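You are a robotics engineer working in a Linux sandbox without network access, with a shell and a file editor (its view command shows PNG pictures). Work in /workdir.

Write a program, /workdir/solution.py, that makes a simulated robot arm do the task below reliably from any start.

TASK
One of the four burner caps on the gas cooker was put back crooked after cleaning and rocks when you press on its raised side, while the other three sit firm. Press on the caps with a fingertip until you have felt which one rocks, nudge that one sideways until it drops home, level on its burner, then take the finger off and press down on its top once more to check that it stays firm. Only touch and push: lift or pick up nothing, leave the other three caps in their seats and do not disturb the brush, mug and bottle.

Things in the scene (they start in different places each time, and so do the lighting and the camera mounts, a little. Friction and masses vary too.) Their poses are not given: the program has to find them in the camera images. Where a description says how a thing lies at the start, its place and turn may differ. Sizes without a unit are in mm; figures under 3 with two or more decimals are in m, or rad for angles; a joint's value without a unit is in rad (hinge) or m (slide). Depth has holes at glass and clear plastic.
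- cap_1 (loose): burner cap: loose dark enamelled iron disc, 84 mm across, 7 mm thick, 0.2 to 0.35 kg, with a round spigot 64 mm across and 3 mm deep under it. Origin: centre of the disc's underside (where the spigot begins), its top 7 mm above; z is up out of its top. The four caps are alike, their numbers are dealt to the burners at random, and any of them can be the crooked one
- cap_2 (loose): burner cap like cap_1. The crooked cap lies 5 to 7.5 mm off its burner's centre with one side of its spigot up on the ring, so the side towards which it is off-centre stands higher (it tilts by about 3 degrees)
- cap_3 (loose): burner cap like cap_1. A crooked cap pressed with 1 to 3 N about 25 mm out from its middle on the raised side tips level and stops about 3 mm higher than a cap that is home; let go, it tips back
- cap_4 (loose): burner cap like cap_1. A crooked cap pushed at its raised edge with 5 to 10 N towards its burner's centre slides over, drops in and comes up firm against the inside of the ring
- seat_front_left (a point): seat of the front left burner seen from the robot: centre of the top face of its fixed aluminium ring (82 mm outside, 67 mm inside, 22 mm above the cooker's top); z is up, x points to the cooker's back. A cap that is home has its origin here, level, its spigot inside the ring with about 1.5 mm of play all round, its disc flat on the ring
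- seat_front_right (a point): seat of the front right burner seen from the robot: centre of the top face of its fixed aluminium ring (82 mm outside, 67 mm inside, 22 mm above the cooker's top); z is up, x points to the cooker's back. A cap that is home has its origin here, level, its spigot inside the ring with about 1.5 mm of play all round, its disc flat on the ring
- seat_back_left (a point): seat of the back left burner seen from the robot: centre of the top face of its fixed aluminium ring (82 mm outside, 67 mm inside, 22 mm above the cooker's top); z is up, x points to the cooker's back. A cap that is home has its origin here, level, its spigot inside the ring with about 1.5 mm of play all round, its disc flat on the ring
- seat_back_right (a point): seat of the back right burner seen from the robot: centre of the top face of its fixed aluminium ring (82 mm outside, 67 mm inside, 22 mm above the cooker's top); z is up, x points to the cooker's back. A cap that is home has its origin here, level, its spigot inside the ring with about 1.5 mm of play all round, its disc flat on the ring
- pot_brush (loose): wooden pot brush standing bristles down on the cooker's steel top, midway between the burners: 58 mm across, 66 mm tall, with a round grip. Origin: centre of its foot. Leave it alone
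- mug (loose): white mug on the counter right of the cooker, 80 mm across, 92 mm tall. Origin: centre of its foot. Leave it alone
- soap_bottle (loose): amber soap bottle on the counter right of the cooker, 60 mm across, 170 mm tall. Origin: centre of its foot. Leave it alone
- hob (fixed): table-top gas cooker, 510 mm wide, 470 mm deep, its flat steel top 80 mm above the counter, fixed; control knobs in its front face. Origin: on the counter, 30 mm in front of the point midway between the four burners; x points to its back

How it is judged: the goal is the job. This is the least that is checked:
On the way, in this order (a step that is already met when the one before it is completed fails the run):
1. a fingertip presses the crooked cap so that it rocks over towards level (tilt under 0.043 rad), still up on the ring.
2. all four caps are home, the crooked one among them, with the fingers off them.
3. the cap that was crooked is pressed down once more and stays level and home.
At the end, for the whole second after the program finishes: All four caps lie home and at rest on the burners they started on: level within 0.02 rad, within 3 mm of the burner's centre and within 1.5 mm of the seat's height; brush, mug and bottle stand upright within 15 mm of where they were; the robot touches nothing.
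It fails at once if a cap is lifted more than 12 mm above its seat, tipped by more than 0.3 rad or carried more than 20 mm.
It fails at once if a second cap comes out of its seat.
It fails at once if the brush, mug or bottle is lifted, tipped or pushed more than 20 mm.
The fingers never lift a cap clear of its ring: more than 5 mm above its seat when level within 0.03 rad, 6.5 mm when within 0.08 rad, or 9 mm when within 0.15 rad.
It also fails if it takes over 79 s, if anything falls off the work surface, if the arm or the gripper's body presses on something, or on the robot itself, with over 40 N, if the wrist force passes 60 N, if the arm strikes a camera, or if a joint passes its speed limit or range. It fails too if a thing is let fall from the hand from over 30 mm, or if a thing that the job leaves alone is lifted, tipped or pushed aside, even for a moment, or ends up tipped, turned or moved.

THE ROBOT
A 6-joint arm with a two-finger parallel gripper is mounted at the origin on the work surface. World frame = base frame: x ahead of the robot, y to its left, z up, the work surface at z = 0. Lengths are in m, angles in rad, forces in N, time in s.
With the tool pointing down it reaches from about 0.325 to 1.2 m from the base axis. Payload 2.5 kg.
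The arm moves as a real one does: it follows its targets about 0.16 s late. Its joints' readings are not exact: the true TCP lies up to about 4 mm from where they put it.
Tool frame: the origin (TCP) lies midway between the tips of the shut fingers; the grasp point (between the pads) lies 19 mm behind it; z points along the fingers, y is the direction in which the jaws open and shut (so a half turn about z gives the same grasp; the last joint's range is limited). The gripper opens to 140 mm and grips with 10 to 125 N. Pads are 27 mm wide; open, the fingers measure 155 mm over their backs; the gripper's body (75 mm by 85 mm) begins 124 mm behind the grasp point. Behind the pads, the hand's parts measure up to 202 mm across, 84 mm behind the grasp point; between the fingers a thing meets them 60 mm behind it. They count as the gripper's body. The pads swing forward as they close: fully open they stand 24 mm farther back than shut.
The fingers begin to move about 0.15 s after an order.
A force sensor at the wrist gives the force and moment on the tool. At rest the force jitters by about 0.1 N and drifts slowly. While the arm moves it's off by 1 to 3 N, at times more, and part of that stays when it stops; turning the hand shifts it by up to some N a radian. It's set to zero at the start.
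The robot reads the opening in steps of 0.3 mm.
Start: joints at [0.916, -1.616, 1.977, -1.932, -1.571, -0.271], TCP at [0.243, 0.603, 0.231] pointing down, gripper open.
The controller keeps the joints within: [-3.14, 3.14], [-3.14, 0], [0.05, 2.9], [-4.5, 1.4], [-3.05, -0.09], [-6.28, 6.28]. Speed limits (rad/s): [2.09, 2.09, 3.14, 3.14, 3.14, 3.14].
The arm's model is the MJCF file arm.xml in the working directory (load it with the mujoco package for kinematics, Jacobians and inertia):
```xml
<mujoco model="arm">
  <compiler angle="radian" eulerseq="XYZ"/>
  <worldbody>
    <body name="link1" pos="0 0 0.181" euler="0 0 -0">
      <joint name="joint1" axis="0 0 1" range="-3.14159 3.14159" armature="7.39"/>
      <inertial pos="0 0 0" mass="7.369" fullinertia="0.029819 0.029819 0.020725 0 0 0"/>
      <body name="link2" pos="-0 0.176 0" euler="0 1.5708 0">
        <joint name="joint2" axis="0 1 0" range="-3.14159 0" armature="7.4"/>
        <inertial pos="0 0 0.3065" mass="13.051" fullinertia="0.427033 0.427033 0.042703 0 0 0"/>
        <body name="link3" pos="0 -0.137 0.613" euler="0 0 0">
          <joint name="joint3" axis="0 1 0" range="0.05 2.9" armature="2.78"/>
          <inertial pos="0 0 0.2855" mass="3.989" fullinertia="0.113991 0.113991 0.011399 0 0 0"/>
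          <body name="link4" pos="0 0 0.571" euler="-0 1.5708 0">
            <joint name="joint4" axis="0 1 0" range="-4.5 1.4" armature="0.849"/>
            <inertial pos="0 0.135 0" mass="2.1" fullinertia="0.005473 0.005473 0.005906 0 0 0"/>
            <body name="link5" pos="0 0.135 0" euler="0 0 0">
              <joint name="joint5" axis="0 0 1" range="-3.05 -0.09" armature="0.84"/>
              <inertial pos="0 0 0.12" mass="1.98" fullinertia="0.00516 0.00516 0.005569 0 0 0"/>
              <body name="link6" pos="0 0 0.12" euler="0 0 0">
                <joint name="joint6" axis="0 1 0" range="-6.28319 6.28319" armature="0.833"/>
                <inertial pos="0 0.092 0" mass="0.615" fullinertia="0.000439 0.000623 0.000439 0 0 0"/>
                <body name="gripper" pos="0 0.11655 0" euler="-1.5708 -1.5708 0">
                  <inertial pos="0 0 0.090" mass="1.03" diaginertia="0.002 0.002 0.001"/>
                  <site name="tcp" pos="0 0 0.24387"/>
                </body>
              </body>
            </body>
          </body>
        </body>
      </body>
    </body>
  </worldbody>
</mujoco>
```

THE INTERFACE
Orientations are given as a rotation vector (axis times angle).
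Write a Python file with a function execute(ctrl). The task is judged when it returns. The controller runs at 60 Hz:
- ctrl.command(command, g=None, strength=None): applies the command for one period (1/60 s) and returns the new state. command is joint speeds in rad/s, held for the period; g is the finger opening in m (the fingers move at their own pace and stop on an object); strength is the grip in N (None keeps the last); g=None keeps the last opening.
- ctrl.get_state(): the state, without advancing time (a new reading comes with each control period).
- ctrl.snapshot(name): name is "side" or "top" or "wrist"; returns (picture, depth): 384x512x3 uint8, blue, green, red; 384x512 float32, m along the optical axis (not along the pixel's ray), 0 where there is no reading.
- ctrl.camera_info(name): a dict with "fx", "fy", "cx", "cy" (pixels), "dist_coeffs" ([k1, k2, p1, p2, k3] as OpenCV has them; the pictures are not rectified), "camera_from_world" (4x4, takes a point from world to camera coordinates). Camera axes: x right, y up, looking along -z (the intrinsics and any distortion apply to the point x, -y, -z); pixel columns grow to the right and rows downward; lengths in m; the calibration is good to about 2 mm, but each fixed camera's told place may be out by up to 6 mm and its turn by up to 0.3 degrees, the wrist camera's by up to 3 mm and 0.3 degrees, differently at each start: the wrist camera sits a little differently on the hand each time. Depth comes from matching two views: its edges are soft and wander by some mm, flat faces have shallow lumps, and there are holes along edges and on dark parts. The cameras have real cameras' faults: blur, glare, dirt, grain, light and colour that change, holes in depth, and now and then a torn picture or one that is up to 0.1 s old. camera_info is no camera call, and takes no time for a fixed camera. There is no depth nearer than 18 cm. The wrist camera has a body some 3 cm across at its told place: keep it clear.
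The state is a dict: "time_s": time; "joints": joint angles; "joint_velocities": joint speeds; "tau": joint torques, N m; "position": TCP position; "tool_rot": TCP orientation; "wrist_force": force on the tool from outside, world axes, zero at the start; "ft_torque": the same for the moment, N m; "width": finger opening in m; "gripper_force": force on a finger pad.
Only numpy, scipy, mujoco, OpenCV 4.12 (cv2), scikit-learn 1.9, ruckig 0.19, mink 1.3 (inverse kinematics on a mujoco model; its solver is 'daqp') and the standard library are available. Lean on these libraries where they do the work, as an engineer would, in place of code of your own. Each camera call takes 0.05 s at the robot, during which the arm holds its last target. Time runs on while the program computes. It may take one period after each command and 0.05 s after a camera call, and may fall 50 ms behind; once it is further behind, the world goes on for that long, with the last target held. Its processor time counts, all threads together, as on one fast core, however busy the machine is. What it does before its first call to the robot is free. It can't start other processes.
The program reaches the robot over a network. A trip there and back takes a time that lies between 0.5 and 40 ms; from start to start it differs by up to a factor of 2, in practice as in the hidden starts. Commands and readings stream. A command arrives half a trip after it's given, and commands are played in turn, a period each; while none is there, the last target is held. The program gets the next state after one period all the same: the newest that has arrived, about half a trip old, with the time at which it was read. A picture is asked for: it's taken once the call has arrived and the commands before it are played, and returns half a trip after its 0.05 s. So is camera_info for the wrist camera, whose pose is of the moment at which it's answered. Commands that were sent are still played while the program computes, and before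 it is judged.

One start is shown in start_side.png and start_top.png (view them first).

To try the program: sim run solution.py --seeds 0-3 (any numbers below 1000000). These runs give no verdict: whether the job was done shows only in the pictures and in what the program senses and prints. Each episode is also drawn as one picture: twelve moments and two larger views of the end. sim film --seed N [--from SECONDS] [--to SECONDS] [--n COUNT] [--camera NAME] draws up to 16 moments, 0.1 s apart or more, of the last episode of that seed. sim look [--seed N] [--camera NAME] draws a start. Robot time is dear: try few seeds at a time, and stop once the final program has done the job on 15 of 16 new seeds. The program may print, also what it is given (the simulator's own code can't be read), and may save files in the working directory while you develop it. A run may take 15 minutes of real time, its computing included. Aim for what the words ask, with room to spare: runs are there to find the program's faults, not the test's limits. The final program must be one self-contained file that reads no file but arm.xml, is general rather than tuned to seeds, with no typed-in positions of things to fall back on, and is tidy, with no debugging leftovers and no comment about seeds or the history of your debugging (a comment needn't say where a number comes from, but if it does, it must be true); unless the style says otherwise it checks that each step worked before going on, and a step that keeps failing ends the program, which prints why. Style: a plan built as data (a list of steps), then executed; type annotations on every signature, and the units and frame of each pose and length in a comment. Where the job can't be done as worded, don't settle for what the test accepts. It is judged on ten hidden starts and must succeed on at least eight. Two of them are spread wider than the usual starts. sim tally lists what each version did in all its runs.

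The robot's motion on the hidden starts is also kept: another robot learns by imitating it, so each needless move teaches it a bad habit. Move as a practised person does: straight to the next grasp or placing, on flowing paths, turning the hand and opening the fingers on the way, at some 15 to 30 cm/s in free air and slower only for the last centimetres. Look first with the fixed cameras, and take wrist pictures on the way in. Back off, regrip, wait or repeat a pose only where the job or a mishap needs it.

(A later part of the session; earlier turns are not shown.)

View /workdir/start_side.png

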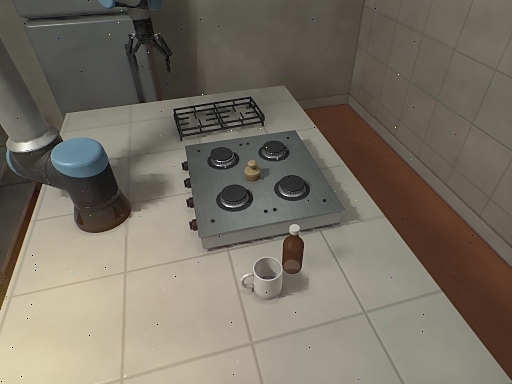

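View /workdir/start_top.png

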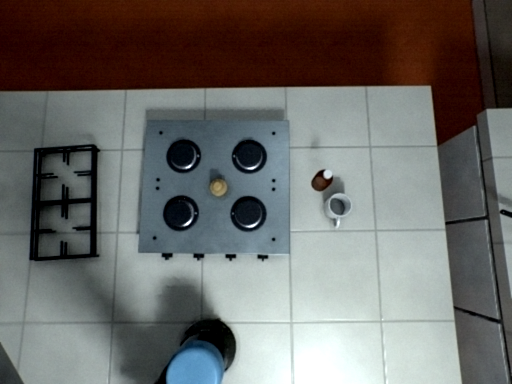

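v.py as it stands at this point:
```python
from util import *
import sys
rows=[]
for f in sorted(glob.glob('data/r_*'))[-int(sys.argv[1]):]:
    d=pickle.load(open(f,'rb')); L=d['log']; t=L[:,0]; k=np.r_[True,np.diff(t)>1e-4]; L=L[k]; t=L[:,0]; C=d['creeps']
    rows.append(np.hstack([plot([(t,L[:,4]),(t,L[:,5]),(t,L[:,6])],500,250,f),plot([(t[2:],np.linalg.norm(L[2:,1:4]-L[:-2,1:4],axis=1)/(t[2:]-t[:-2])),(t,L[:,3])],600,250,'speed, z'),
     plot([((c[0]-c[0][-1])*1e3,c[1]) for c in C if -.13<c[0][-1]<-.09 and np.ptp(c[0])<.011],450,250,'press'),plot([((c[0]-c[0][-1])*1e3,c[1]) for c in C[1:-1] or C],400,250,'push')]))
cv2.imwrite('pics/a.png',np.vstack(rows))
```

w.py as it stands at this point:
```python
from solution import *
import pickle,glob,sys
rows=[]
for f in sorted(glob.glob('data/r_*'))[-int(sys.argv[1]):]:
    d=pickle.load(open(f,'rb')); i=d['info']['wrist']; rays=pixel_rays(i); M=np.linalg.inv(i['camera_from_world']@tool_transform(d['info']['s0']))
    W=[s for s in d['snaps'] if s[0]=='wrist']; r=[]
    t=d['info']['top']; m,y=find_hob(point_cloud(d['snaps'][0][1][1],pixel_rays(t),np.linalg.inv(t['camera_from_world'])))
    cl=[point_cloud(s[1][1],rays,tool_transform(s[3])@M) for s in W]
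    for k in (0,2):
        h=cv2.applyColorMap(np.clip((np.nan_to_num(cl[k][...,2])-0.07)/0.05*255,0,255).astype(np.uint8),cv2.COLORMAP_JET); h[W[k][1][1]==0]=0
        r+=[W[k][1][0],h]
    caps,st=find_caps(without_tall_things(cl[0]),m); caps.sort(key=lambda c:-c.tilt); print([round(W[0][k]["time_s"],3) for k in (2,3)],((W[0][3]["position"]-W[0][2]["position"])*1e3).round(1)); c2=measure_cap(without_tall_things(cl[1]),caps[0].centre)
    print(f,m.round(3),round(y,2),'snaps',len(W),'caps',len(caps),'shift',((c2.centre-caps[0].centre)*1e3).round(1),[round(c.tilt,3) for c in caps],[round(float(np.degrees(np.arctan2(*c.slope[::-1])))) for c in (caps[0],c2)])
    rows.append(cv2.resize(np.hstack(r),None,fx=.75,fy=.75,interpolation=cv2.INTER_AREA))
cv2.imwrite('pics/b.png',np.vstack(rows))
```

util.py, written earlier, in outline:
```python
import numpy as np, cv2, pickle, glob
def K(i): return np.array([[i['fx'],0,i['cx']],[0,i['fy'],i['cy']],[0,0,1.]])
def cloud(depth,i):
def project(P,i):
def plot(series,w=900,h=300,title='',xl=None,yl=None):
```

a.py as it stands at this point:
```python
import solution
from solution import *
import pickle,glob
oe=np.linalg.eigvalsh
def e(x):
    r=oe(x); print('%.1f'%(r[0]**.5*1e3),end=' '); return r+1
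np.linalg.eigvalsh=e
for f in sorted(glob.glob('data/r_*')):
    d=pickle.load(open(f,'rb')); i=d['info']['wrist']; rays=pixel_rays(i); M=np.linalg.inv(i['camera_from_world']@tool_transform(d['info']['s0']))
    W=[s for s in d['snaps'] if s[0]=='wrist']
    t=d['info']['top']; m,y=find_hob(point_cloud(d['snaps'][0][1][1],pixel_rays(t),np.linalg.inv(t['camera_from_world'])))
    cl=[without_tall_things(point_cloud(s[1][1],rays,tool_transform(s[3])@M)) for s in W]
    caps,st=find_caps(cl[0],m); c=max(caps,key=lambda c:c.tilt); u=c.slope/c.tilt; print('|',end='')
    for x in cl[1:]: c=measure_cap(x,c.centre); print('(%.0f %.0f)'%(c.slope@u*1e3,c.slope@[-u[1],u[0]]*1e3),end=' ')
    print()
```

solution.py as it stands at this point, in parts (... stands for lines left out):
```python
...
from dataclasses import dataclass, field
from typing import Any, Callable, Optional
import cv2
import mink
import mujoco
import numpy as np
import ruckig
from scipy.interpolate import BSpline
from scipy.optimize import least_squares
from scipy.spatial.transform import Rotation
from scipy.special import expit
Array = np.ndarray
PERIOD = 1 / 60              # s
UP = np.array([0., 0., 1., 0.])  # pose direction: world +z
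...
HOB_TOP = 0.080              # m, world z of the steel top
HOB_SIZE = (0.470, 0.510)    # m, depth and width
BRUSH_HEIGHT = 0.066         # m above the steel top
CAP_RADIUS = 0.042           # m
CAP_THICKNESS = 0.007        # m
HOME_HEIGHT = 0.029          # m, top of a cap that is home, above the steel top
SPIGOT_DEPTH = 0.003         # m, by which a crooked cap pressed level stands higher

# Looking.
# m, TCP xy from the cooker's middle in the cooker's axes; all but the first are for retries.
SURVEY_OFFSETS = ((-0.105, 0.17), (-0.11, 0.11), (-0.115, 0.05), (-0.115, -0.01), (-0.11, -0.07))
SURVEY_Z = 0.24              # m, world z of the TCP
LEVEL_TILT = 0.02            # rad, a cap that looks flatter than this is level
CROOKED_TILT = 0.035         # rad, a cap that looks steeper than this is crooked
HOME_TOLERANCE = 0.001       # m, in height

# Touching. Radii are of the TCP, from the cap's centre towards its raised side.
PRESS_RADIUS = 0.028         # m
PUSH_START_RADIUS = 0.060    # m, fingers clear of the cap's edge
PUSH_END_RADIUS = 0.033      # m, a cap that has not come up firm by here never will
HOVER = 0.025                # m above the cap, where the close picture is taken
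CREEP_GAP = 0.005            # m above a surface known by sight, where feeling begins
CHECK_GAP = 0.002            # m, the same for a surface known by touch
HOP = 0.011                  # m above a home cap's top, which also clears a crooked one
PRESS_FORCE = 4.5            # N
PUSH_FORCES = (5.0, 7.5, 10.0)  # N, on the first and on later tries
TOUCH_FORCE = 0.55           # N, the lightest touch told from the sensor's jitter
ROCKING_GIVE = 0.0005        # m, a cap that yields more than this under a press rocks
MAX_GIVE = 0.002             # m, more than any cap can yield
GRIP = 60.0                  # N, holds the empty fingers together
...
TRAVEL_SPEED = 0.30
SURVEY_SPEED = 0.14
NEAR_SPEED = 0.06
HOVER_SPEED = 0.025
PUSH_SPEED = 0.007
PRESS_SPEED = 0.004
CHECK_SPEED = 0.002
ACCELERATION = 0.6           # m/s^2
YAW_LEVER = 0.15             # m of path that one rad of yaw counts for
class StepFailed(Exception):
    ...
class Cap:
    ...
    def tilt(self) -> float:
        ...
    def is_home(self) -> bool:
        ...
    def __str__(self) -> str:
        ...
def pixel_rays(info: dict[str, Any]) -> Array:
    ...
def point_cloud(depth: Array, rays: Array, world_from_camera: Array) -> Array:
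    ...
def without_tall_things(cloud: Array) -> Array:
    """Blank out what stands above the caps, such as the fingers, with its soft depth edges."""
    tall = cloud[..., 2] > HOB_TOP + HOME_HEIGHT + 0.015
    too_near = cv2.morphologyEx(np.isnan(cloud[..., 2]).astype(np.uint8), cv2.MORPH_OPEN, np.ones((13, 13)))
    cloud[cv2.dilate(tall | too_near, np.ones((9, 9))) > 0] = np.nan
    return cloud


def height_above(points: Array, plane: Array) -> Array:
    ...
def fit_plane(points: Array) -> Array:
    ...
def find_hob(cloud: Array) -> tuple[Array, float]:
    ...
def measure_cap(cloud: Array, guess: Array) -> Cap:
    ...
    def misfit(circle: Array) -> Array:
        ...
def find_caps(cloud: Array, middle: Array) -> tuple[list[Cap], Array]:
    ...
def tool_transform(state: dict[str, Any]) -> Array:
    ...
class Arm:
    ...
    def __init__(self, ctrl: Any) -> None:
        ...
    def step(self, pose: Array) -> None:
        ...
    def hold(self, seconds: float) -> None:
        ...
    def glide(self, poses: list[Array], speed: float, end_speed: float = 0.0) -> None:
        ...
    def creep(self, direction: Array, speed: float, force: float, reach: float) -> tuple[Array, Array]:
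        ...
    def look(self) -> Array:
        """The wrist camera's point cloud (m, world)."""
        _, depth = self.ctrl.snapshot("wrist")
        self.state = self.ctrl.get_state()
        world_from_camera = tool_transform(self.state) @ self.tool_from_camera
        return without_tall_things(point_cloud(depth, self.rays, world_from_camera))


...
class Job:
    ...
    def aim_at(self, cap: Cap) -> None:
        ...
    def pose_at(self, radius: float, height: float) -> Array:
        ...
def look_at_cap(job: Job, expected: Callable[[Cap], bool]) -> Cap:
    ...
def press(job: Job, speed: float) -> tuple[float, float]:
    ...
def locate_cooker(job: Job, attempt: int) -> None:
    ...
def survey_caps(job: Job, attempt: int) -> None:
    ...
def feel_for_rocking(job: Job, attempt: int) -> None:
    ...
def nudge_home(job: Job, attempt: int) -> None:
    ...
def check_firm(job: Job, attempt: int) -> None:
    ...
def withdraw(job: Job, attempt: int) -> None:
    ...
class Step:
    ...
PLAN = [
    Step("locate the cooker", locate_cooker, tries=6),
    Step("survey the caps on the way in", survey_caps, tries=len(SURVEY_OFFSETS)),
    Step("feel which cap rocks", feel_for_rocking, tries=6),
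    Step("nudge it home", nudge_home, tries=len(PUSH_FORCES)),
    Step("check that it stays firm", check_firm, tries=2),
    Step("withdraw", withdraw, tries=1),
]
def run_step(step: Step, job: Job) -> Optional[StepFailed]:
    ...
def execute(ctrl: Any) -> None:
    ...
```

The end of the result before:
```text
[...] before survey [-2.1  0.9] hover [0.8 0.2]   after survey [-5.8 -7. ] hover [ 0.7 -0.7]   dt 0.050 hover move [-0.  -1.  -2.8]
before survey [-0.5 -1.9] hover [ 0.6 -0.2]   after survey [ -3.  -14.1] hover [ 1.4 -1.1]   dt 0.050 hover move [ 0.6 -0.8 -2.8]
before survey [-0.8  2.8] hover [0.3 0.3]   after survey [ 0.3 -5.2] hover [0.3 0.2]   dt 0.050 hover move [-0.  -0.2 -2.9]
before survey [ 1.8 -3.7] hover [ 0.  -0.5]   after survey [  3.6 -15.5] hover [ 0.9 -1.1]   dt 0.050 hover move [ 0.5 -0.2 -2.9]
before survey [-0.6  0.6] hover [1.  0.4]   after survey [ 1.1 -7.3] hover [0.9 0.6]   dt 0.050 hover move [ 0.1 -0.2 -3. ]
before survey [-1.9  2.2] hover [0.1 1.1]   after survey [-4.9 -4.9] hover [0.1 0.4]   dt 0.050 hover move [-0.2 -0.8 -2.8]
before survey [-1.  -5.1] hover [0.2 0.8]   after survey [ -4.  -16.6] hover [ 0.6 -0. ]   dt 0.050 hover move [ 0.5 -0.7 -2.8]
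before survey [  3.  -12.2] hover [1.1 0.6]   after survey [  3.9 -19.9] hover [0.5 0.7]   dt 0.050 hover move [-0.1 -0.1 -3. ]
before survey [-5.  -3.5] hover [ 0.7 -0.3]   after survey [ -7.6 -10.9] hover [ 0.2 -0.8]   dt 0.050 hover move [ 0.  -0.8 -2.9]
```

```bash
cd /workdir; python - <<'E'
s=open('solution.py').read()
def rep(a,b):
    global s
    assert s.count(a)==1,a
    s=s.replace(a,b)
rep('''    too_near = cv2.morphologyEx(np.isnan(cloud[..., 2]).astype(np.uint8), cv2.MORPH_OPEN, np.ones((13, 13)))
    cloud[cv2.dilate(tall | too_near, np.ones((9, 9))) > 0] = np.nan
''','''    cloud[cv2.dilate(tall.astype(np.uint8), np.ones((11, 11))) > 0] = np.nan
''')
rep('''        """The wrist camera's point cloud (m, world)."""
        _, depth = self.ctrl.snapshot("wrist")
        self.state = self.ctrl.get_state()
        world_from_camera = tool_transform(self.state) @ self.tool_from_camera
''','''        """The wrist camera's point cloud (m, world); on the move it is least sure along the path."""
        world_from_camera = tool_transform(self.ctrl.get_state()) @ self.tool_from_camera
        _, depth = self.ctrl.snapshot("wrist")
''')
rep('LEVEL_TILT = 0.02 ','LEVEL_TILT = 0.025')
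open('solution.py','w').write(s)
E
cat solution.py > fault.py; cat >> fault.py <<'E'

def _fail_first(fn,n):
    left=[n]
    def g(*a):
        if left[0]>0:
            left[0]-=1; raise StepFailed("injected")
        return fn(*a)
    return g
find_hob=_fail_first(find_hob,1); find_caps=_fail_first(find_caps,1)
_creep=Arm.creep; _short=[1]
def _c(self,direction,speed,force,reach):
    if direction[2]==0 and _short:
        _short.pop()
        for _ in range(60): self.step(self.pose+direction*speed*PERIOD)
        return np.zeros(3),np.zeros(3)
    return _creep(self,direction,speed,force,reach)
Arm.creep=_c
E
cat rec_tail.py >> fault.py; sim run fault.py --seeds 9; python v.py 1
```

View /workdir/pics/a.png

```bash
cd /workdir; sed -n '20,75p;275,440p' solution.py
```

```text
seed 9: ran (16.61 s)
  peaks (forces smoothed over 0.04 s; joint_speed as a share of its limit): {'wrist_N': 9.3, 'joint_speed': 0.3}
  printed:
    'locate the cooker', try 1 of 6: injected
    'survey the caps on the way in', try 1 of 5: injected
    cap at (0.4080, 0.1387) m, tilt 0.060 rad, +2.2 mm from home height: gave 1.21 mm under the finger, to a tilt of 0.010 rad
    after the nudge: cap at (0.4076, 0.1368) m, tilt 0.055 rad, +2.1 mm from home height
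    'nudge it home', try 1 of 3: the cap has not dropped home
    after the nudge: cap at (0.4070, 0.1320) m, tilt 0.004 rad, +0.0 mm from home height
    cap at (0.4076, 0.1318) m, tilt 0.007 rad, -0.0 mm from home height: gave 0.06 mm under the finger, 3.0 mm lower than before
    done: the cap that rocked is home and firm
    data/r_214231771.pkl
seed 9 drawn, picture: /workdir/pics/film_21_9.png
1 run
```

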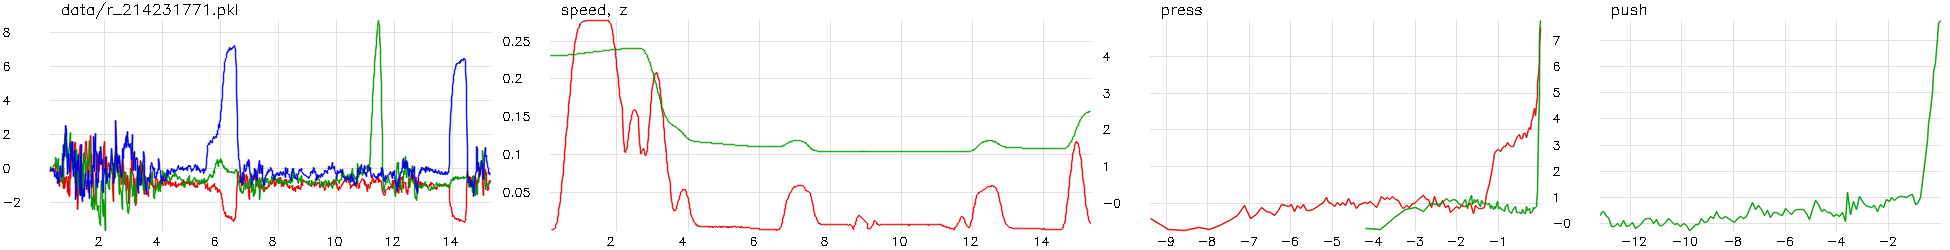

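```text
from scipy.spatial.transform import Rotation
from scipy.special import expit

Array = np.ndarray

PERIOD = 1 / 60              # s
UP = np.array([0., 0., 1., 0.])  # pose direction: world +z

# The scene.
HOB_TOP = 0.080              # m, world z of the steel top
HOB_SIZE = (0.470, 0.510)    # m, depth and width
BRUSH_HEIGHT = 0.066         # m above the steel top
CAP_RADIUS = 0.042           # m
CAP_THICKNESS = 0.007        # m
HOME_HEIGHT = 0.029          # m, top of a cap that is home, above the steel top
SPIGOT_DEPTH = 0.003         # m, by which a crooked cap pressed level stands higher

# Looking.
# m, TCP xy from the cooker's middle in the cooker's axes; all but the first are for retries.
SURVEY_OFFSETS = ((-0.105, 0.17), (-0.11, 0.11), (-0.115, 0.05), (-0.115, -0.01), (-0.11, -0.07))
SURVEY_Z = 0.24              # m, world z of the TCP
LEVEL_TILT = 0.025           # rad, a cap that looks flatter than this is level
CROOKED_TILT = 0.035         # rad, a cap that looks steeper than this is crooked
HOME_TOLERANCE = 0.001       # m, in height

# Touching. Radii are of the TCP, from the cap's centre towards its raised side.
PRESS_RADIUS = 0.028         # m
PUSH_START_RADIUS = 0.060    # m, fingers clear of the cap's edge
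PUSH_END_RADIUS = 0.033      # m, a cap that has not come up firm by here never will
HOVER = 0.025                # m above the cap, where the close picture is taken
CREEP_GAP = 0.005            # m above a surface known by sight, where feeling begins
CHECK_GAP = 0.002            # m, the same for a surface known by touch
HOP = 0.011                  # m above a home cap's top, which also clears a crooked one
PRESS_FORCE = 4.5            # N
PUSH_FORCES = (5.0, 7.5, 10.0)  # N, on the first and on later tries
TOUCH_FORCE = 0.55           # N, the lightest touch told from the sensor's jitter
ROCKING_GIVE = 0.0005        # m, a cap that yields more than this under a press rocks
MAX_GIVE = 0.002             # m, more than any cap can yield
GRIP = 60.0                  # N, holds the empty fingers together

# Speeds of the TCP, m/s.
TRAVEL_SPEED = 0.30
SURVEY_SPEED = 0.14
NEAR_SPEED = 0.06
HOVER_SPEED = 0.025
PUSH_SPEED = 0.007
PRESS_SPEED = 0.004
CHECK_SPEED = 0.002
ACCELERATION = 0.6           # m/s^2
YAW_LEVER = 0.15             # m of path that one rad of yaw counts for


class StepFailed(Exception):
    """A step's check did not pass; the message says why."""


                raise StepFailed("the fingertip met nothing firm")
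            easing = np.interp(resistance, [TOUCH_FORCE, force / 2], [1.0, 0.35])
            self.step(self.pose + direction * speed * easing * PERIOD)
            positions.append(self.state["position"] @ direction[:3])
            readings.append(-self.state["wrist_force"] @ direction[:3])
            unloaded = np.median(readings[:30])  # N, the sensor's offset while still in free air
            resistance = np.mean(readings[-2:]) - unloaded
        return np.array(positions), np.array(readings) - unloaded

    def look(self) -> Array:
        """The wrist camera's point cloud (m, world); on the move it is least sure along the path."""
        world_from_camera = tool_transform(self.ctrl.get_state()) @ self.tool_from_camera
        _, depth = self.ctrl.snapshot("wrist")
        return without_tall_things(point_cloud(depth, self.rays, world_from_camera))


# ------------------------------------------------------------------------------- steps

@dataclass
class Job:
    """What the steps have found out so far."""
    arm: Arm
    hob_middle: Array = field(init=False)     # m, world xy
    hob_yaw: float = field(init=False)        # rad, about world z
    home_z: float = field(init=False)         # m, world z of the TCP resting on a home cap
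    suspects: list[Cap] = field(init=False)   # still to be pressed, likeliest first
    cap: Cap = field(init=False)              # the one being worked on
    raised: Array = field(init=False)         # unit world xy, towards its raised side
    yaw: float = field(init=False)            # rad, lays a finger's back square to that side

    def aim_at(self, cap: Cap) -> None:
        """Work on `cap`; unless it looks level, from its raised side."""
        self.cap = cap
        if cap.tilt > LEVEL_TILT:
            self.raised = cap.slope / cap.tilt

    def pose_at(self, radius: float, height: float) -> Array:
        """The pose `radius` (m) out on the raised side, `height` (m) above a home cap's top."""
        return np.r_[self.cap.centre + radius * self.raised, self.home_z + height, self.yaw]


def look_at_cap(job: Job, expected: Callable[[Cap], bool]) -> Cap:
    """Measure the cap; a spoilt picture or an unexpected result gets up to two more looks."""
    cap, fault = None, None
    for _ in range(3):
        try:
            cap = measure_cap(job.arm.look(), job.cap.centre)
        except StepFailed as error:
            fault = error
            continue
        if expected(cap):
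            break
    if cap is None:
        raise fault
    return cap


def press(job: Job, speed: float) -> tuple[float, float]:
    """Press straight down at `speed` (m/s) until the cap is firm, and stay there.

    Returns the TCP's world z (m) and how far the cap gave way after the first touch (m).
    """
    reach = job.arm.pose[2] - job.home_z + CREEP_GAP
    depths, forces = job.arm.creep(-UP, speed, PRESS_FORCE, reach)
    job.arm.hold(0.3)
    to_go = depths[-1] - depths  # m
    near = to_go < MAX_GIVE
    if np.sum(~near) >= 30:  # zero the force afresh, just short of the cap
        forces -= np.median(forces[~near][-30:])
    first_touch = np.argmin(np.cumsum(forces[near] - TOUCH_FORCE))
    return float(-depths[-1]), float(to_go[near][first_touch])


def locate_cooker(job: Job, attempt: int) -> None:
    camera = ("top", "side")[attempt % 2]
    info = job.arm.ctrl.camera_info(camera)
    _, depth = job.arm.ctrl.snapshot(camera)
    cloud = point_cloud(depth, pixel_rays(info), np.linalg.inv(info["camera_from_world"]))
    job.hob_middle, job.hob_yaw = find_hob(cloud)


def survey_caps(job: Job, attempt: int) -> None:
    """Picture the caps in passing and rank them by how crooked they look."""
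    offset = Rotation.from_euler("z", job.hob_yaw).apply([*SURVEY_OFFSETS[attempt], 0])[:2]
    job.arm.glide([np.r_[job.hob_middle + offset, SURVEY_Z, job.hob_yaw]], TRAVEL_SPEED, SURVEY_SPEED)
    caps, steel = find_caps(job.arm.look(), job.hob_middle)
    caps.sort(key=lambda cap: cap.height + CAP_RADIUS * cap.tilt, reverse=True)
    if not caps or caps[0].tilt < CROOKED_TILT or caps[0].height < HOME_HEIGHT + HOME_TOLERANCE:
        raise StepFailed(f"none of the {len(caps)} caps in view shows a raised side")
    job.suspects = caps
    job.home_z = float(steel @ np.r_[job.arm.pose[:2], 1]) + HOME_HEIGHT


def feel_for_rocking(job: Job, attempt: int) -> None:
    """Press the likeliest cap on its raised side; it must give way and tip towards level."""
    arm = job.arm
    if not job.suspects:
        raise StepFailed("every cap sits firm")
    job.aim_at(job.suspects[0])
    heading = np.arctan2(job.raised[1], job.raised[0])
    job.yaw = job.hob_yaw + (heading - job.hob_yaw) % np.pi - np.pi / 2
    surface = job.cap.height - HOME_HEIGHT + job.cap.tilt * PRESS_RADIUS  # m above a home cap
    hover = job.pose_at(PRESS_RADIUS, surface + HOVER)
    if np.linalg.norm(arm.pose[:3] - hover[:3]) > 2 * CAP_RADIUS:
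        over_brush = HOB_TOP + BRUSH_HEIGHT + 0.04  # m, world z
        route = [hover + (over_brush - hover[2]) * UP, hover]
        if arm.pose[2] < over_brush:
            route.insert(0, arm.pose + (over_brush - arm.pose[2]) * UP)
        arm.glide(route, TRAVEL_SPEED, HOVER_SPEED)
    else:
        arm.glide([arm.pose + HOP * UP, hover], NEAR_SPEED)

    job.aim_at(look_at_cap(job, lambda cap: cap.tilt > CROOKED_TILT))
    job.suspects[0] = job.cap
    start = job.pose_at(PRESS_RADIUS + 0.002 * min(attempt, 2), surface + CREEP_GAP)
    arm.glide([start + CREEP_GAP * UP, start], NEAR_SPEED, PRESS_SPEED)
    firm_z, give = press(job, PRESS_SPEED)
    pressed = look_at_cap(job, lambda cap: cap.tilt < CROOKED_TILT)
    print(f"{job.cap}: gave {1e3 * give:.2f} mm under the finger, to a tilt of {pressed.tilt:.3f} rad")
    if give < ROCKING_GIVE and job.cap.is_home:
        job.suspects.pop(0)
        raise StepFailed("this cap sits firm")
    if give < ROCKING_GIVE or pressed.tilt > CROOKED_TILT:
        raise StepFailed("the cap did not rock over")
    job.home_z = firm_z - SPIGOT_DEPTH


def nudge_home(job: Job, attempt: int) -> None:
    """Step off the raised edge and push it inwards until the spigot meets the ring."""
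    arm = job.arm
    height = -CAP_THICKNESS / 2  # m, mid-edge of a home cap: under a raised top, over the ring
    inwards = np.r_[-job.raised, 0, 0]
    beside = job.pose_at(PUSH_START_RADIUS, height)
    route = [beside, beside + 0.003 * inwards]
    if arm.pose[2] > beside[2] + 0.001:
        above = job.pose_at(PUSH_START_RADIUS, HOP)
        route = [arm.pose + (above[2] - arm.pose[2]) * UP, above, *route]
    arm.glide(route, NEAR_SPEED, PUSH_SPEED)
    reach = (job.pose_at(PUSH_END_RADIUS, height) - arm.pose) @ inwards  # m
    arm.creep(inwards, PUSH_SPEED, PUSH_FORCES[attempt], reach)
    arm.glide([arm.pose - 0.005 * inwards], NEAR_SPEED)
    job.aim_at(look_at_cap(job, lambda cap: cap.is_home))
    print(f"after the nudge: {job.cap}")
    if not job.cap.is_home:
        raise StepFailed("the cap has not dropped home")


def check_firm(job: Job, attempt: int) -> None:
    """Press the side that was raised: it must stop dead, at the height of a home cap."""
    arm = job.arm
    radius = 0.8 * PRESS_RADIUS  # m
    above = job.pose_at(radius, HOP)
    arm.glide([arm.pose + (above[2] - arm.pose[2]) * UP, above, job.pose_at(radius, CHECK_GAP)],
              NEAR_SPEED, CHECK_SPEED)
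    firm_z, give = press(job, CHECK_SPEED)
    job.aim_at(look_at_cap(job, lambda cap: cap.is_home))
    drop = job.home_z + SPIGOT_DEPTH - firm_z  # m below where the rocking cap stopped
    print(f"{job.cap}: gave {1e3 * give:.2f} mm under the finger, {1e3 * drop:.1f} mm lower than before")
    if give > ROCKING_GIVE or drop < SPIGOT_DEPTH / 2 or not job.cap.is_home:
        raise StepFailed("the cap is not firm in its seat")


def withdraw(job: Job, attempt: int) -> None:
    job.arm.glide([job.arm.pose + 0.2 * job.arm.velocity + 0.05 * UP], TRAVEL_SPEED)
    job.arm.hold(0.15)
    if job.arm.state["position"][2] < HOB_TOP + HOME_HEIGHT + HOVER:
```

```bash
cd /workdir; sed -i 's/job.yaw = job.hob_yaw + (heading - job.hob_yaw) % np.pi - np.pi \/ 2/job.yaw = arm.pose[3] + (heading - arm.pose[3]) % np.pi - np.pi \/ 2/' solution.py; grep -n "job.yaw =" solution.py; sim run solution.py --seeds 100-107
```

```text
375:    job.yaw = arm.pose[3] + (heading - arm.pose[3]) % np.pi - np.pi / 2
seed 100: ran (15.95 s)
  peaks (forces smoothed over 0.04 s; joint_speed as a share of its limit): {'wrist_N': 7.84, 'joint_speed': 0.56}
  printed:
    cap at (0.4652, -0.2000) m, tilt 0.058 rad, +2.2 mm from home height: gave 1.08 mm under the finger, to a tilt of 0.009 rad
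    after the nudge: cap at (0.4601, -0.1983) m, tilt 0.000 rad, -0.1 mm from home height
    cap at (0.4601, -0.1987) m, tilt 0.007 rad, -0.0 mm from home height: gave 0.09 mm under the finger, 2.9 mm lower than before
    done: the cap that rocked is home and firm
seed 101: ran (15.86 s)
  peaks (forces smoothed over 0.04 s; joint_speed as a share of its limit): {'wrist_N': 8.26, 'joint_speed': 0.3}
  printed:
    cap at (0.6423, -0.1309) m, tilt 0.059 rad, +2.4 mm from home height: gave 1.21 mm under the finger, to a tilt of 0.010 rad
    after the nudge: cap at (0.6377, -0.1257) m, tilt 0.001 rad, +0.1 mm from home height
    cap at (0.6380, -0.1257) m, tilt 0.011 rad, +0.3 mm from home height: gave 0.08 mm under the finger, 2.9 mm lower than before
    done: the cap that rocked is home and firm
seed 102: ran (22.59 s)
  peaks (forces smoothed over 0.04 s; joint_speed as a share of its limit): {'wrist_N': 10.94, 'joint_speed': 0.29}
  printed:
    cap at (0.4854, -0.0631) m, tilt 0.062 rad, +2.5 mm from home height: gave 0.32 mm under the finger, to a tilt of 0.016 rad
    'feel which cap rocks', try 1 of 6: the cap did not rock over
    cap at (0.4852, -0.0632) m, tilt 0.064 rad, +2.5 mm from home height: gave 0.41 mm under the finger, to a tilt of 0.014 rad
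    'feel which cap rocks', try 2 of 6: the cap did not rock over
    cap at (0.4856, -0.0638) m, tilt 0.064 rad, +2.5 mm from home height: gave 0.47 mm under the finger, to a tilt of 0.014 rad
    'feel which cap rocks', try 3 of 6: the cap did not rock over
    cap at (0.4858, -0.0644) m, tilt 0.060 rad, +2.5 mm from home height: gave 0.39 mm under the finger, to a tilt of 0.014 rad
    'feel which cap rocks', try 4 of 6: the cap did not rock over
    cap at (0.4869, -0.0647) m, tilt 0.052 rad, +2.3 mm from home height: gave 0.63 mm under the finger, to a tilt of 0.018 rad
    after the nudge: cap at (0.4855, -0.0706) m, tilt 0.007 rad, +0.2 mm from home height
    cap at (0.4857, -0.0701) m, tilt 0.020 rad, +0.4 mm from home height: gave 0.07 mm under the finger, 3.0 mm lower than before
    done: the cap that rocked is home and firm
seed 103: ran (14.65 s)
  peaks (forces smoothed over 0.04 s; joint_speed as a share of its limit): {'wrist_N': 8.34, 'joint_speed': 0.45}
  printed:
    cap at (0.4383, 0.0798) m, tilt 0.059 rad, +2.3 mm from home height: gave 1.16 mm under the finger, to a tilt of 0.010 rad
    after the nudge: cap at (0.4344, 0.0758) m, tilt 0.004 rad, +0.0 mm from home height
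    cap at (0.4348, 0.0746) m, tilt 0.007 rad, +0.1 mm from home height: gave 0.08 mm under the finger, 2.9 mm lower than before
    done: the cap that rocked is home and firm
seed 104: ran (16.19 s)
  peaks (forces smoothed over 0.04 s; joint_speed as a share of its limit): {'wrist_N': 8.16, 'joint_speed': 0.34}
  printed:
    cap at (0.6492, 0.1888) m, tilt 0.062 rad, +2.3 mm from home height: gave 1.38 mm under the finger, to a tilt of 0.007 rad
    after the nudge: cap at (0.6422, 0.1868) m, tilt 0.005 rad, -0.0 mm from home height
    cap at (0.6420, 0.1867) m, tilt 0.008 rad, +0.0 mm from home height: gave 0.08 mm under the finger, 2.9 mm lower than before
    done: the cap that rocked is home and firm
seed 105: ran (15.2 s)
  peaks (forces smoothed over 0.04 s; joint_speed as a share of its limit): {'wrist_N': 7.76, 'joint_speed': 0.3}
  printed:
    cap at (0.6129, 0.1329) m, tilt 0.059 rad, +2.4 mm from home height: gave 1.16 mm under the finger, to a tilt of 0.013 rad
    after the nudge: cap at (0.6144, 0.1258) m, tilt 0.007 rad, +0.1 mm from home height
    cap at (0.6144, 0.1260) m, tilt 0.010 rad, +0.2 mm from home height: gave 0.08 mm under the finger, 3.0 mm lower than before
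    done: the cap that rocked is home and firm
seed 106: ran (15.88 s)
  peaks (forces smoothed over 0.04 s; joint_speed as a share of its limit): {'wrist_N': 7.38, 'joint_speed': 0.29}
  printed:
    cap at (0.6687, 0.0971) m, tilt 0.063 rad, +2.2 mm from home height: gave 1.39 mm under the finger, to a tilt of 0.010 rad
    after the nudge: cap at (0.6653, 0.0901) m, tilt 0.001 rad, -0.1 mm from home height
    cap at (0.6660, 0.0896) m, tilt 0.008 rad, +0.0 mm from home height: gave 0.08 mm under the finger, 3.0 mm lower than before
    done: the cap that rocked is home and firm
seed 107: ran (14.4 s)
  peaks (forces smoothed over 0.04 s; joint_speed as a share of its limit): {'wrist_N': 10.79, 'joint_speed': 0.5}
  printed:
    cap at (0.4881, -0.0043) m, tilt 0.057 rad, +2.4 mm from home height: gave 1.19 mm under the finger, to a tilt of 0.010 rad
    after the nudge: cap at (0.4930, -0.0082) m, tilt 0.003 rad, +0.1 mm from home height
    cap at (0.4932, -0.0077) m, tilt 0.007 rad, +0.2 mm from home height: gave 0.07 mm under the finger, 3.1 mm lower than before
    done: the cap that rocked is home and firm
seed 100 drawn, picture: /workdir/pics/film_29_100.png
seed 101 drawn, picture: /workdir/pics/film_29_101.png
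seed 102 drawn, picture: /workdir/pics/film_29_102.png
seed 103 drawn, picture: /workdir/pics/film_29_103.png
seed 104 drawn, picture: /workdir/pics/film_29_104.png
seed 105 drawn, picture: /workdir/pics/film_29_105.png
seed 106 drawn, picture: /workdir/pics/film_29_106.png
seed 107 drawn, picture: /workdir/pics/film_29_107.png
8 run
```

```bash
cd /workdir; cat solution.py rec_tail.py > rec.py; sim run rec.py --seeds 102; python w.py 1
cat > c.py <<'E'
from util import *
F=sorted(glob.glob('data/r_*')); d=pickle.load(open(F[-1],'rb')); C=d['creeps']
a=plot([((c[0]-c[0][-1])*1e3,c[1]) for c in C[:-2]],768,450,'seed 102 presses',xl=(-6,0.1),yl=(-.6,2.5))
b=plot([((c[0]-c[0][-1])*1e3,c[1]) for c in [pickle.load(open(f,'rb'))['creeps'][-1] for f in F[4:]]],768,450,'firm presses',xl=(-6,0.1),yl=(-.6,2.5))
cv2.imwrite('pics/a.png',np.vstack([np.hstack([a,b]),cv2.imread('pics/b.png')]))
E
python c.py; python a.py | tail -1
```

View /workdir/pics/a.png

```text
seed 102: ran (22.59 s)
  peaks (forces smoothed over 0.04 s; joint_speed as a share of its limit): {'wrist_N': 10.94, 'joint_speed': 0.29}
  printed:
    cap at (0.4854, -0.0631) m, tilt 0.062 rad, +2.5 mm from home height: gave 0.32 mm under the finger, to a tilt of 0.016 rad
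    'feel which cap rocks', try 1 of 6: the cap did not rock over
    cap at (0.4852, -0.0632) m, tilt 0.064 rad, +2.5 mm from home height: gave 0.41 mm under the finger, to a tilt of 0.014 rad
    'feel which cap rocks', try 2 of 6: the cap did not rock over
    cap at (0.4856, -0.0638) m, tilt 0.064 rad, +2.5 mm from home height: gave 0.47 mm under the finger, to a tilt of 0.014 rad
    'feel which cap rocks', try 3 of 6: the cap did not rock over
    cap at (0.4858, -0.0644) m, tilt 0.060 rad, +2.5 mm from home height: gave 0.39 mm under the finger, to a tilt of 0.014 rad
    'feel which cap rocks', try 4 of 6: the cap did not rock over
    cap at (0.4869, -0.0647) m, tilt 0.052 rad, +2.3 mm from home height: gave 0.63 mm under the finger, to a tilt of 0.018 rad
    after the nudge: cap at (0.4855, -0.0706) m, tilt 0.007 rad, +0.2 mm from home height
    cap at (0.4857, -0.0701) m, tilt 0.020 rad, +0.4 mm from home height: gave 0.07 mm under the finger, 3.0 mm lower than before
    done: the cap that rocked is home and firm
    data/r_215567868.pkl
seed 102 drawn, picture: /workdir/pics/film_30_102.png
1 run
[2.15, 2.2] [ 4.5 -6.7  0.2]
data/r_215567868.pkl [0.598 0.049] -0.05 snaps 13 caps 4 shift [4.2 9.7] [0.062, 0.006, 0.006, 0.005] [89, 90]
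16.7 16.5 16.8 16.4 |11.8 (62 0) 10.1 (10 11) 11.0 (64 -1) 10.8 (9 11) 11.4 (64 -0) 11.2 (9 10) 11.4 (60 -4) 10.5 (9 10) 11.5 (50 -15) 9.1 (10 14) 10.4 (4 6) 8.5 (11 17)
```

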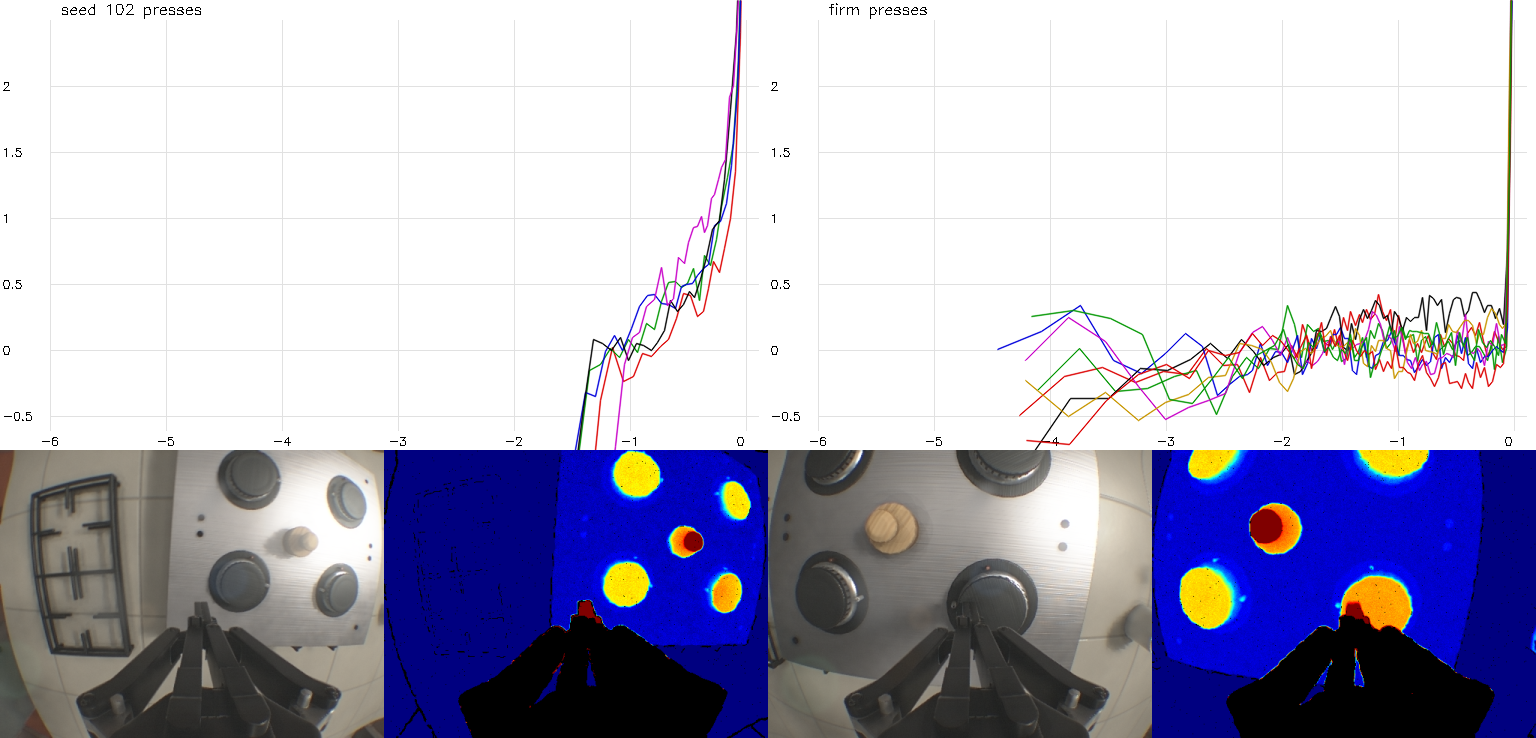

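```bash
cd /workdir; cat > b.py <<'E'
from solution import *
import pickle,glob
np.set_printoptions(precision=1,suppress=True,linewidth=200)
for f in sorted(glob.glob('data/r_*')):
    d=pickle.load(open(f,'rb')); i=d['info']['wrist']; rays=pixel_rays(i); M=np.linalg.inv(i['camera_from_world']@tool_transform(d['info']['s0']))
    W=[s for s in d['snaps'] if s[0]=='wrist']
    t=d['info']['top']; m,y=find_hob(point_cloud(d['snaps'][0][1][1],pixel_rays(t),np.linalg.inv(t['camera_from_world'])))
    cl=[without_tall_things(point_cloud(s[1][1],rays,tool_transform(s[2])@M)) for s in W]
    true=-d['creeps'][-1][0][-1]; e=[]
    for k in (0,1,-1):
        _,st=find_caps(cl[k],m); e.append(st@np.r_[W[k][2]['position'][:2],1]+.029-true)
    P=point_cloud(W[0][1][1],rays,M); Q=P[(abs(P[...,0])<.03)&(abs(P[...,1])<.004)&(P[...,2]<.0)&(P[...,2]>-.04)]
    print(f,'touched %.1f'%(true*1e3),'err survey/hover/static',np.array(e)*1e3,'prior err %.1f'%(109-true*1e3),'creep %.1f'%(np.ptp(d['creeps'][0][0])*1e3),'finger x %.1f'%(np.median(Q[:,0])*1e3))
E
python b.py
```

```text
data/r_188442147.pkl touched 107.2 err survey/hover/static [-0.9 -0.7 -0.8] prior err 1.8 creep 7.9 finger x 10.5
data/r_188442345.pkl touched 107.4 err survey/hover/static [2.1 1.7 1.6] prior err 1.6 creep 10.6 finger x 13.0
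data/r_188442598.pkl touched 106.4 err survey/hover/static [1.6 0.7 0.5] prior err 2.6 creep 9.7 finger x 11.3
data/r_188443425.pkl touched 107.4 err survey/hover/static [0.7 0.7 0.6] prior err 1.6 creep 9.4 finger x 10.9
data/r_188673636.pkl touched 106.4 err survey/hover/static [-1.1 -1.6 -1.7] prior err 2.6 creep 7.2 finger x 14.8
data/r_188674645.pkl touched 107.3 err survey/hover/static [0.2 0.6 0.8] prior err 1.7 creep 9.0 finger x 11.9
data/r_188674885.pkl touched 107.6 err survey/hover/static [0.1 0.4 0.4] prior err 1.4 creep 8.4 finger x 12.3
data/r_188681741.pkl touched 106.4 err survey/hover/static [-2.1 -2.9 -2.9] prior err 2.6 creep 6.4 finger x 13.0
data/r_188698377.pkl touched 107.5 err survey/hover/static [1.2 0.8 0.8] prior err 1.5 creep 9.4 finger x 13.0
data/r_188699111.pkl touched 107.2 err survey/hover/static [ 0.9 -1.6  0.8] prior err 1.8 creep 9.2 finger x 11.9
data/r_214231771.pkl touched 107.5 err survey/hover/static [1.1 1.  0.8] prior err 1.5 creep 9.4 finger x 13.0
data/r_215567868.pkl touched 107.2 err survey/hover/static [-4.9 -4.1 -4.1] prior err 1.8 creep 3.9 finger x 13.9
```

```bash
cd /workdir; cat > b.py <<'E'
from solution import *
import pickle,glob
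out=[]
for f in sorted(glob.glob('data/r_*'))[-5:]:
    d=pickle.load(open(f,'rb')); i=d['info']['wrist']; rays=pixel_rays(i); M=np.linalg.inv(i['camera_from_world']@tool_transform(d['info']['s0']))
    s=d['snaps'][-1]; c=without_tall_things(point_cloud(s[1][1],rays,tool_transform(s[2])@M)); p=s[2]['position']
    r=np.hypot(c[...,0]-p[0],c[...,1]-p[1]); h=height_above(c,fit_plane(c[(r>.09)&(r<.12)&(abs(c[...,2]-.08)<.015)]))
    im=cv2.applyColorMap(np.clip((np.nan_to_num(h)-.025)/.008*255,0,255).astype(np.uint8),cv2.COLORMAP_JET); im=cv2.medianBlur(im,5); im[np.isnan(h)]=0
    out.append(cv2.resize(im[150:270,190:350],None,fx=2.4,fy=2.4))
cv2.imwrite('pics/a.png',np.hstack(out))
E
python b.py
```

View /workdir/pics/a.png

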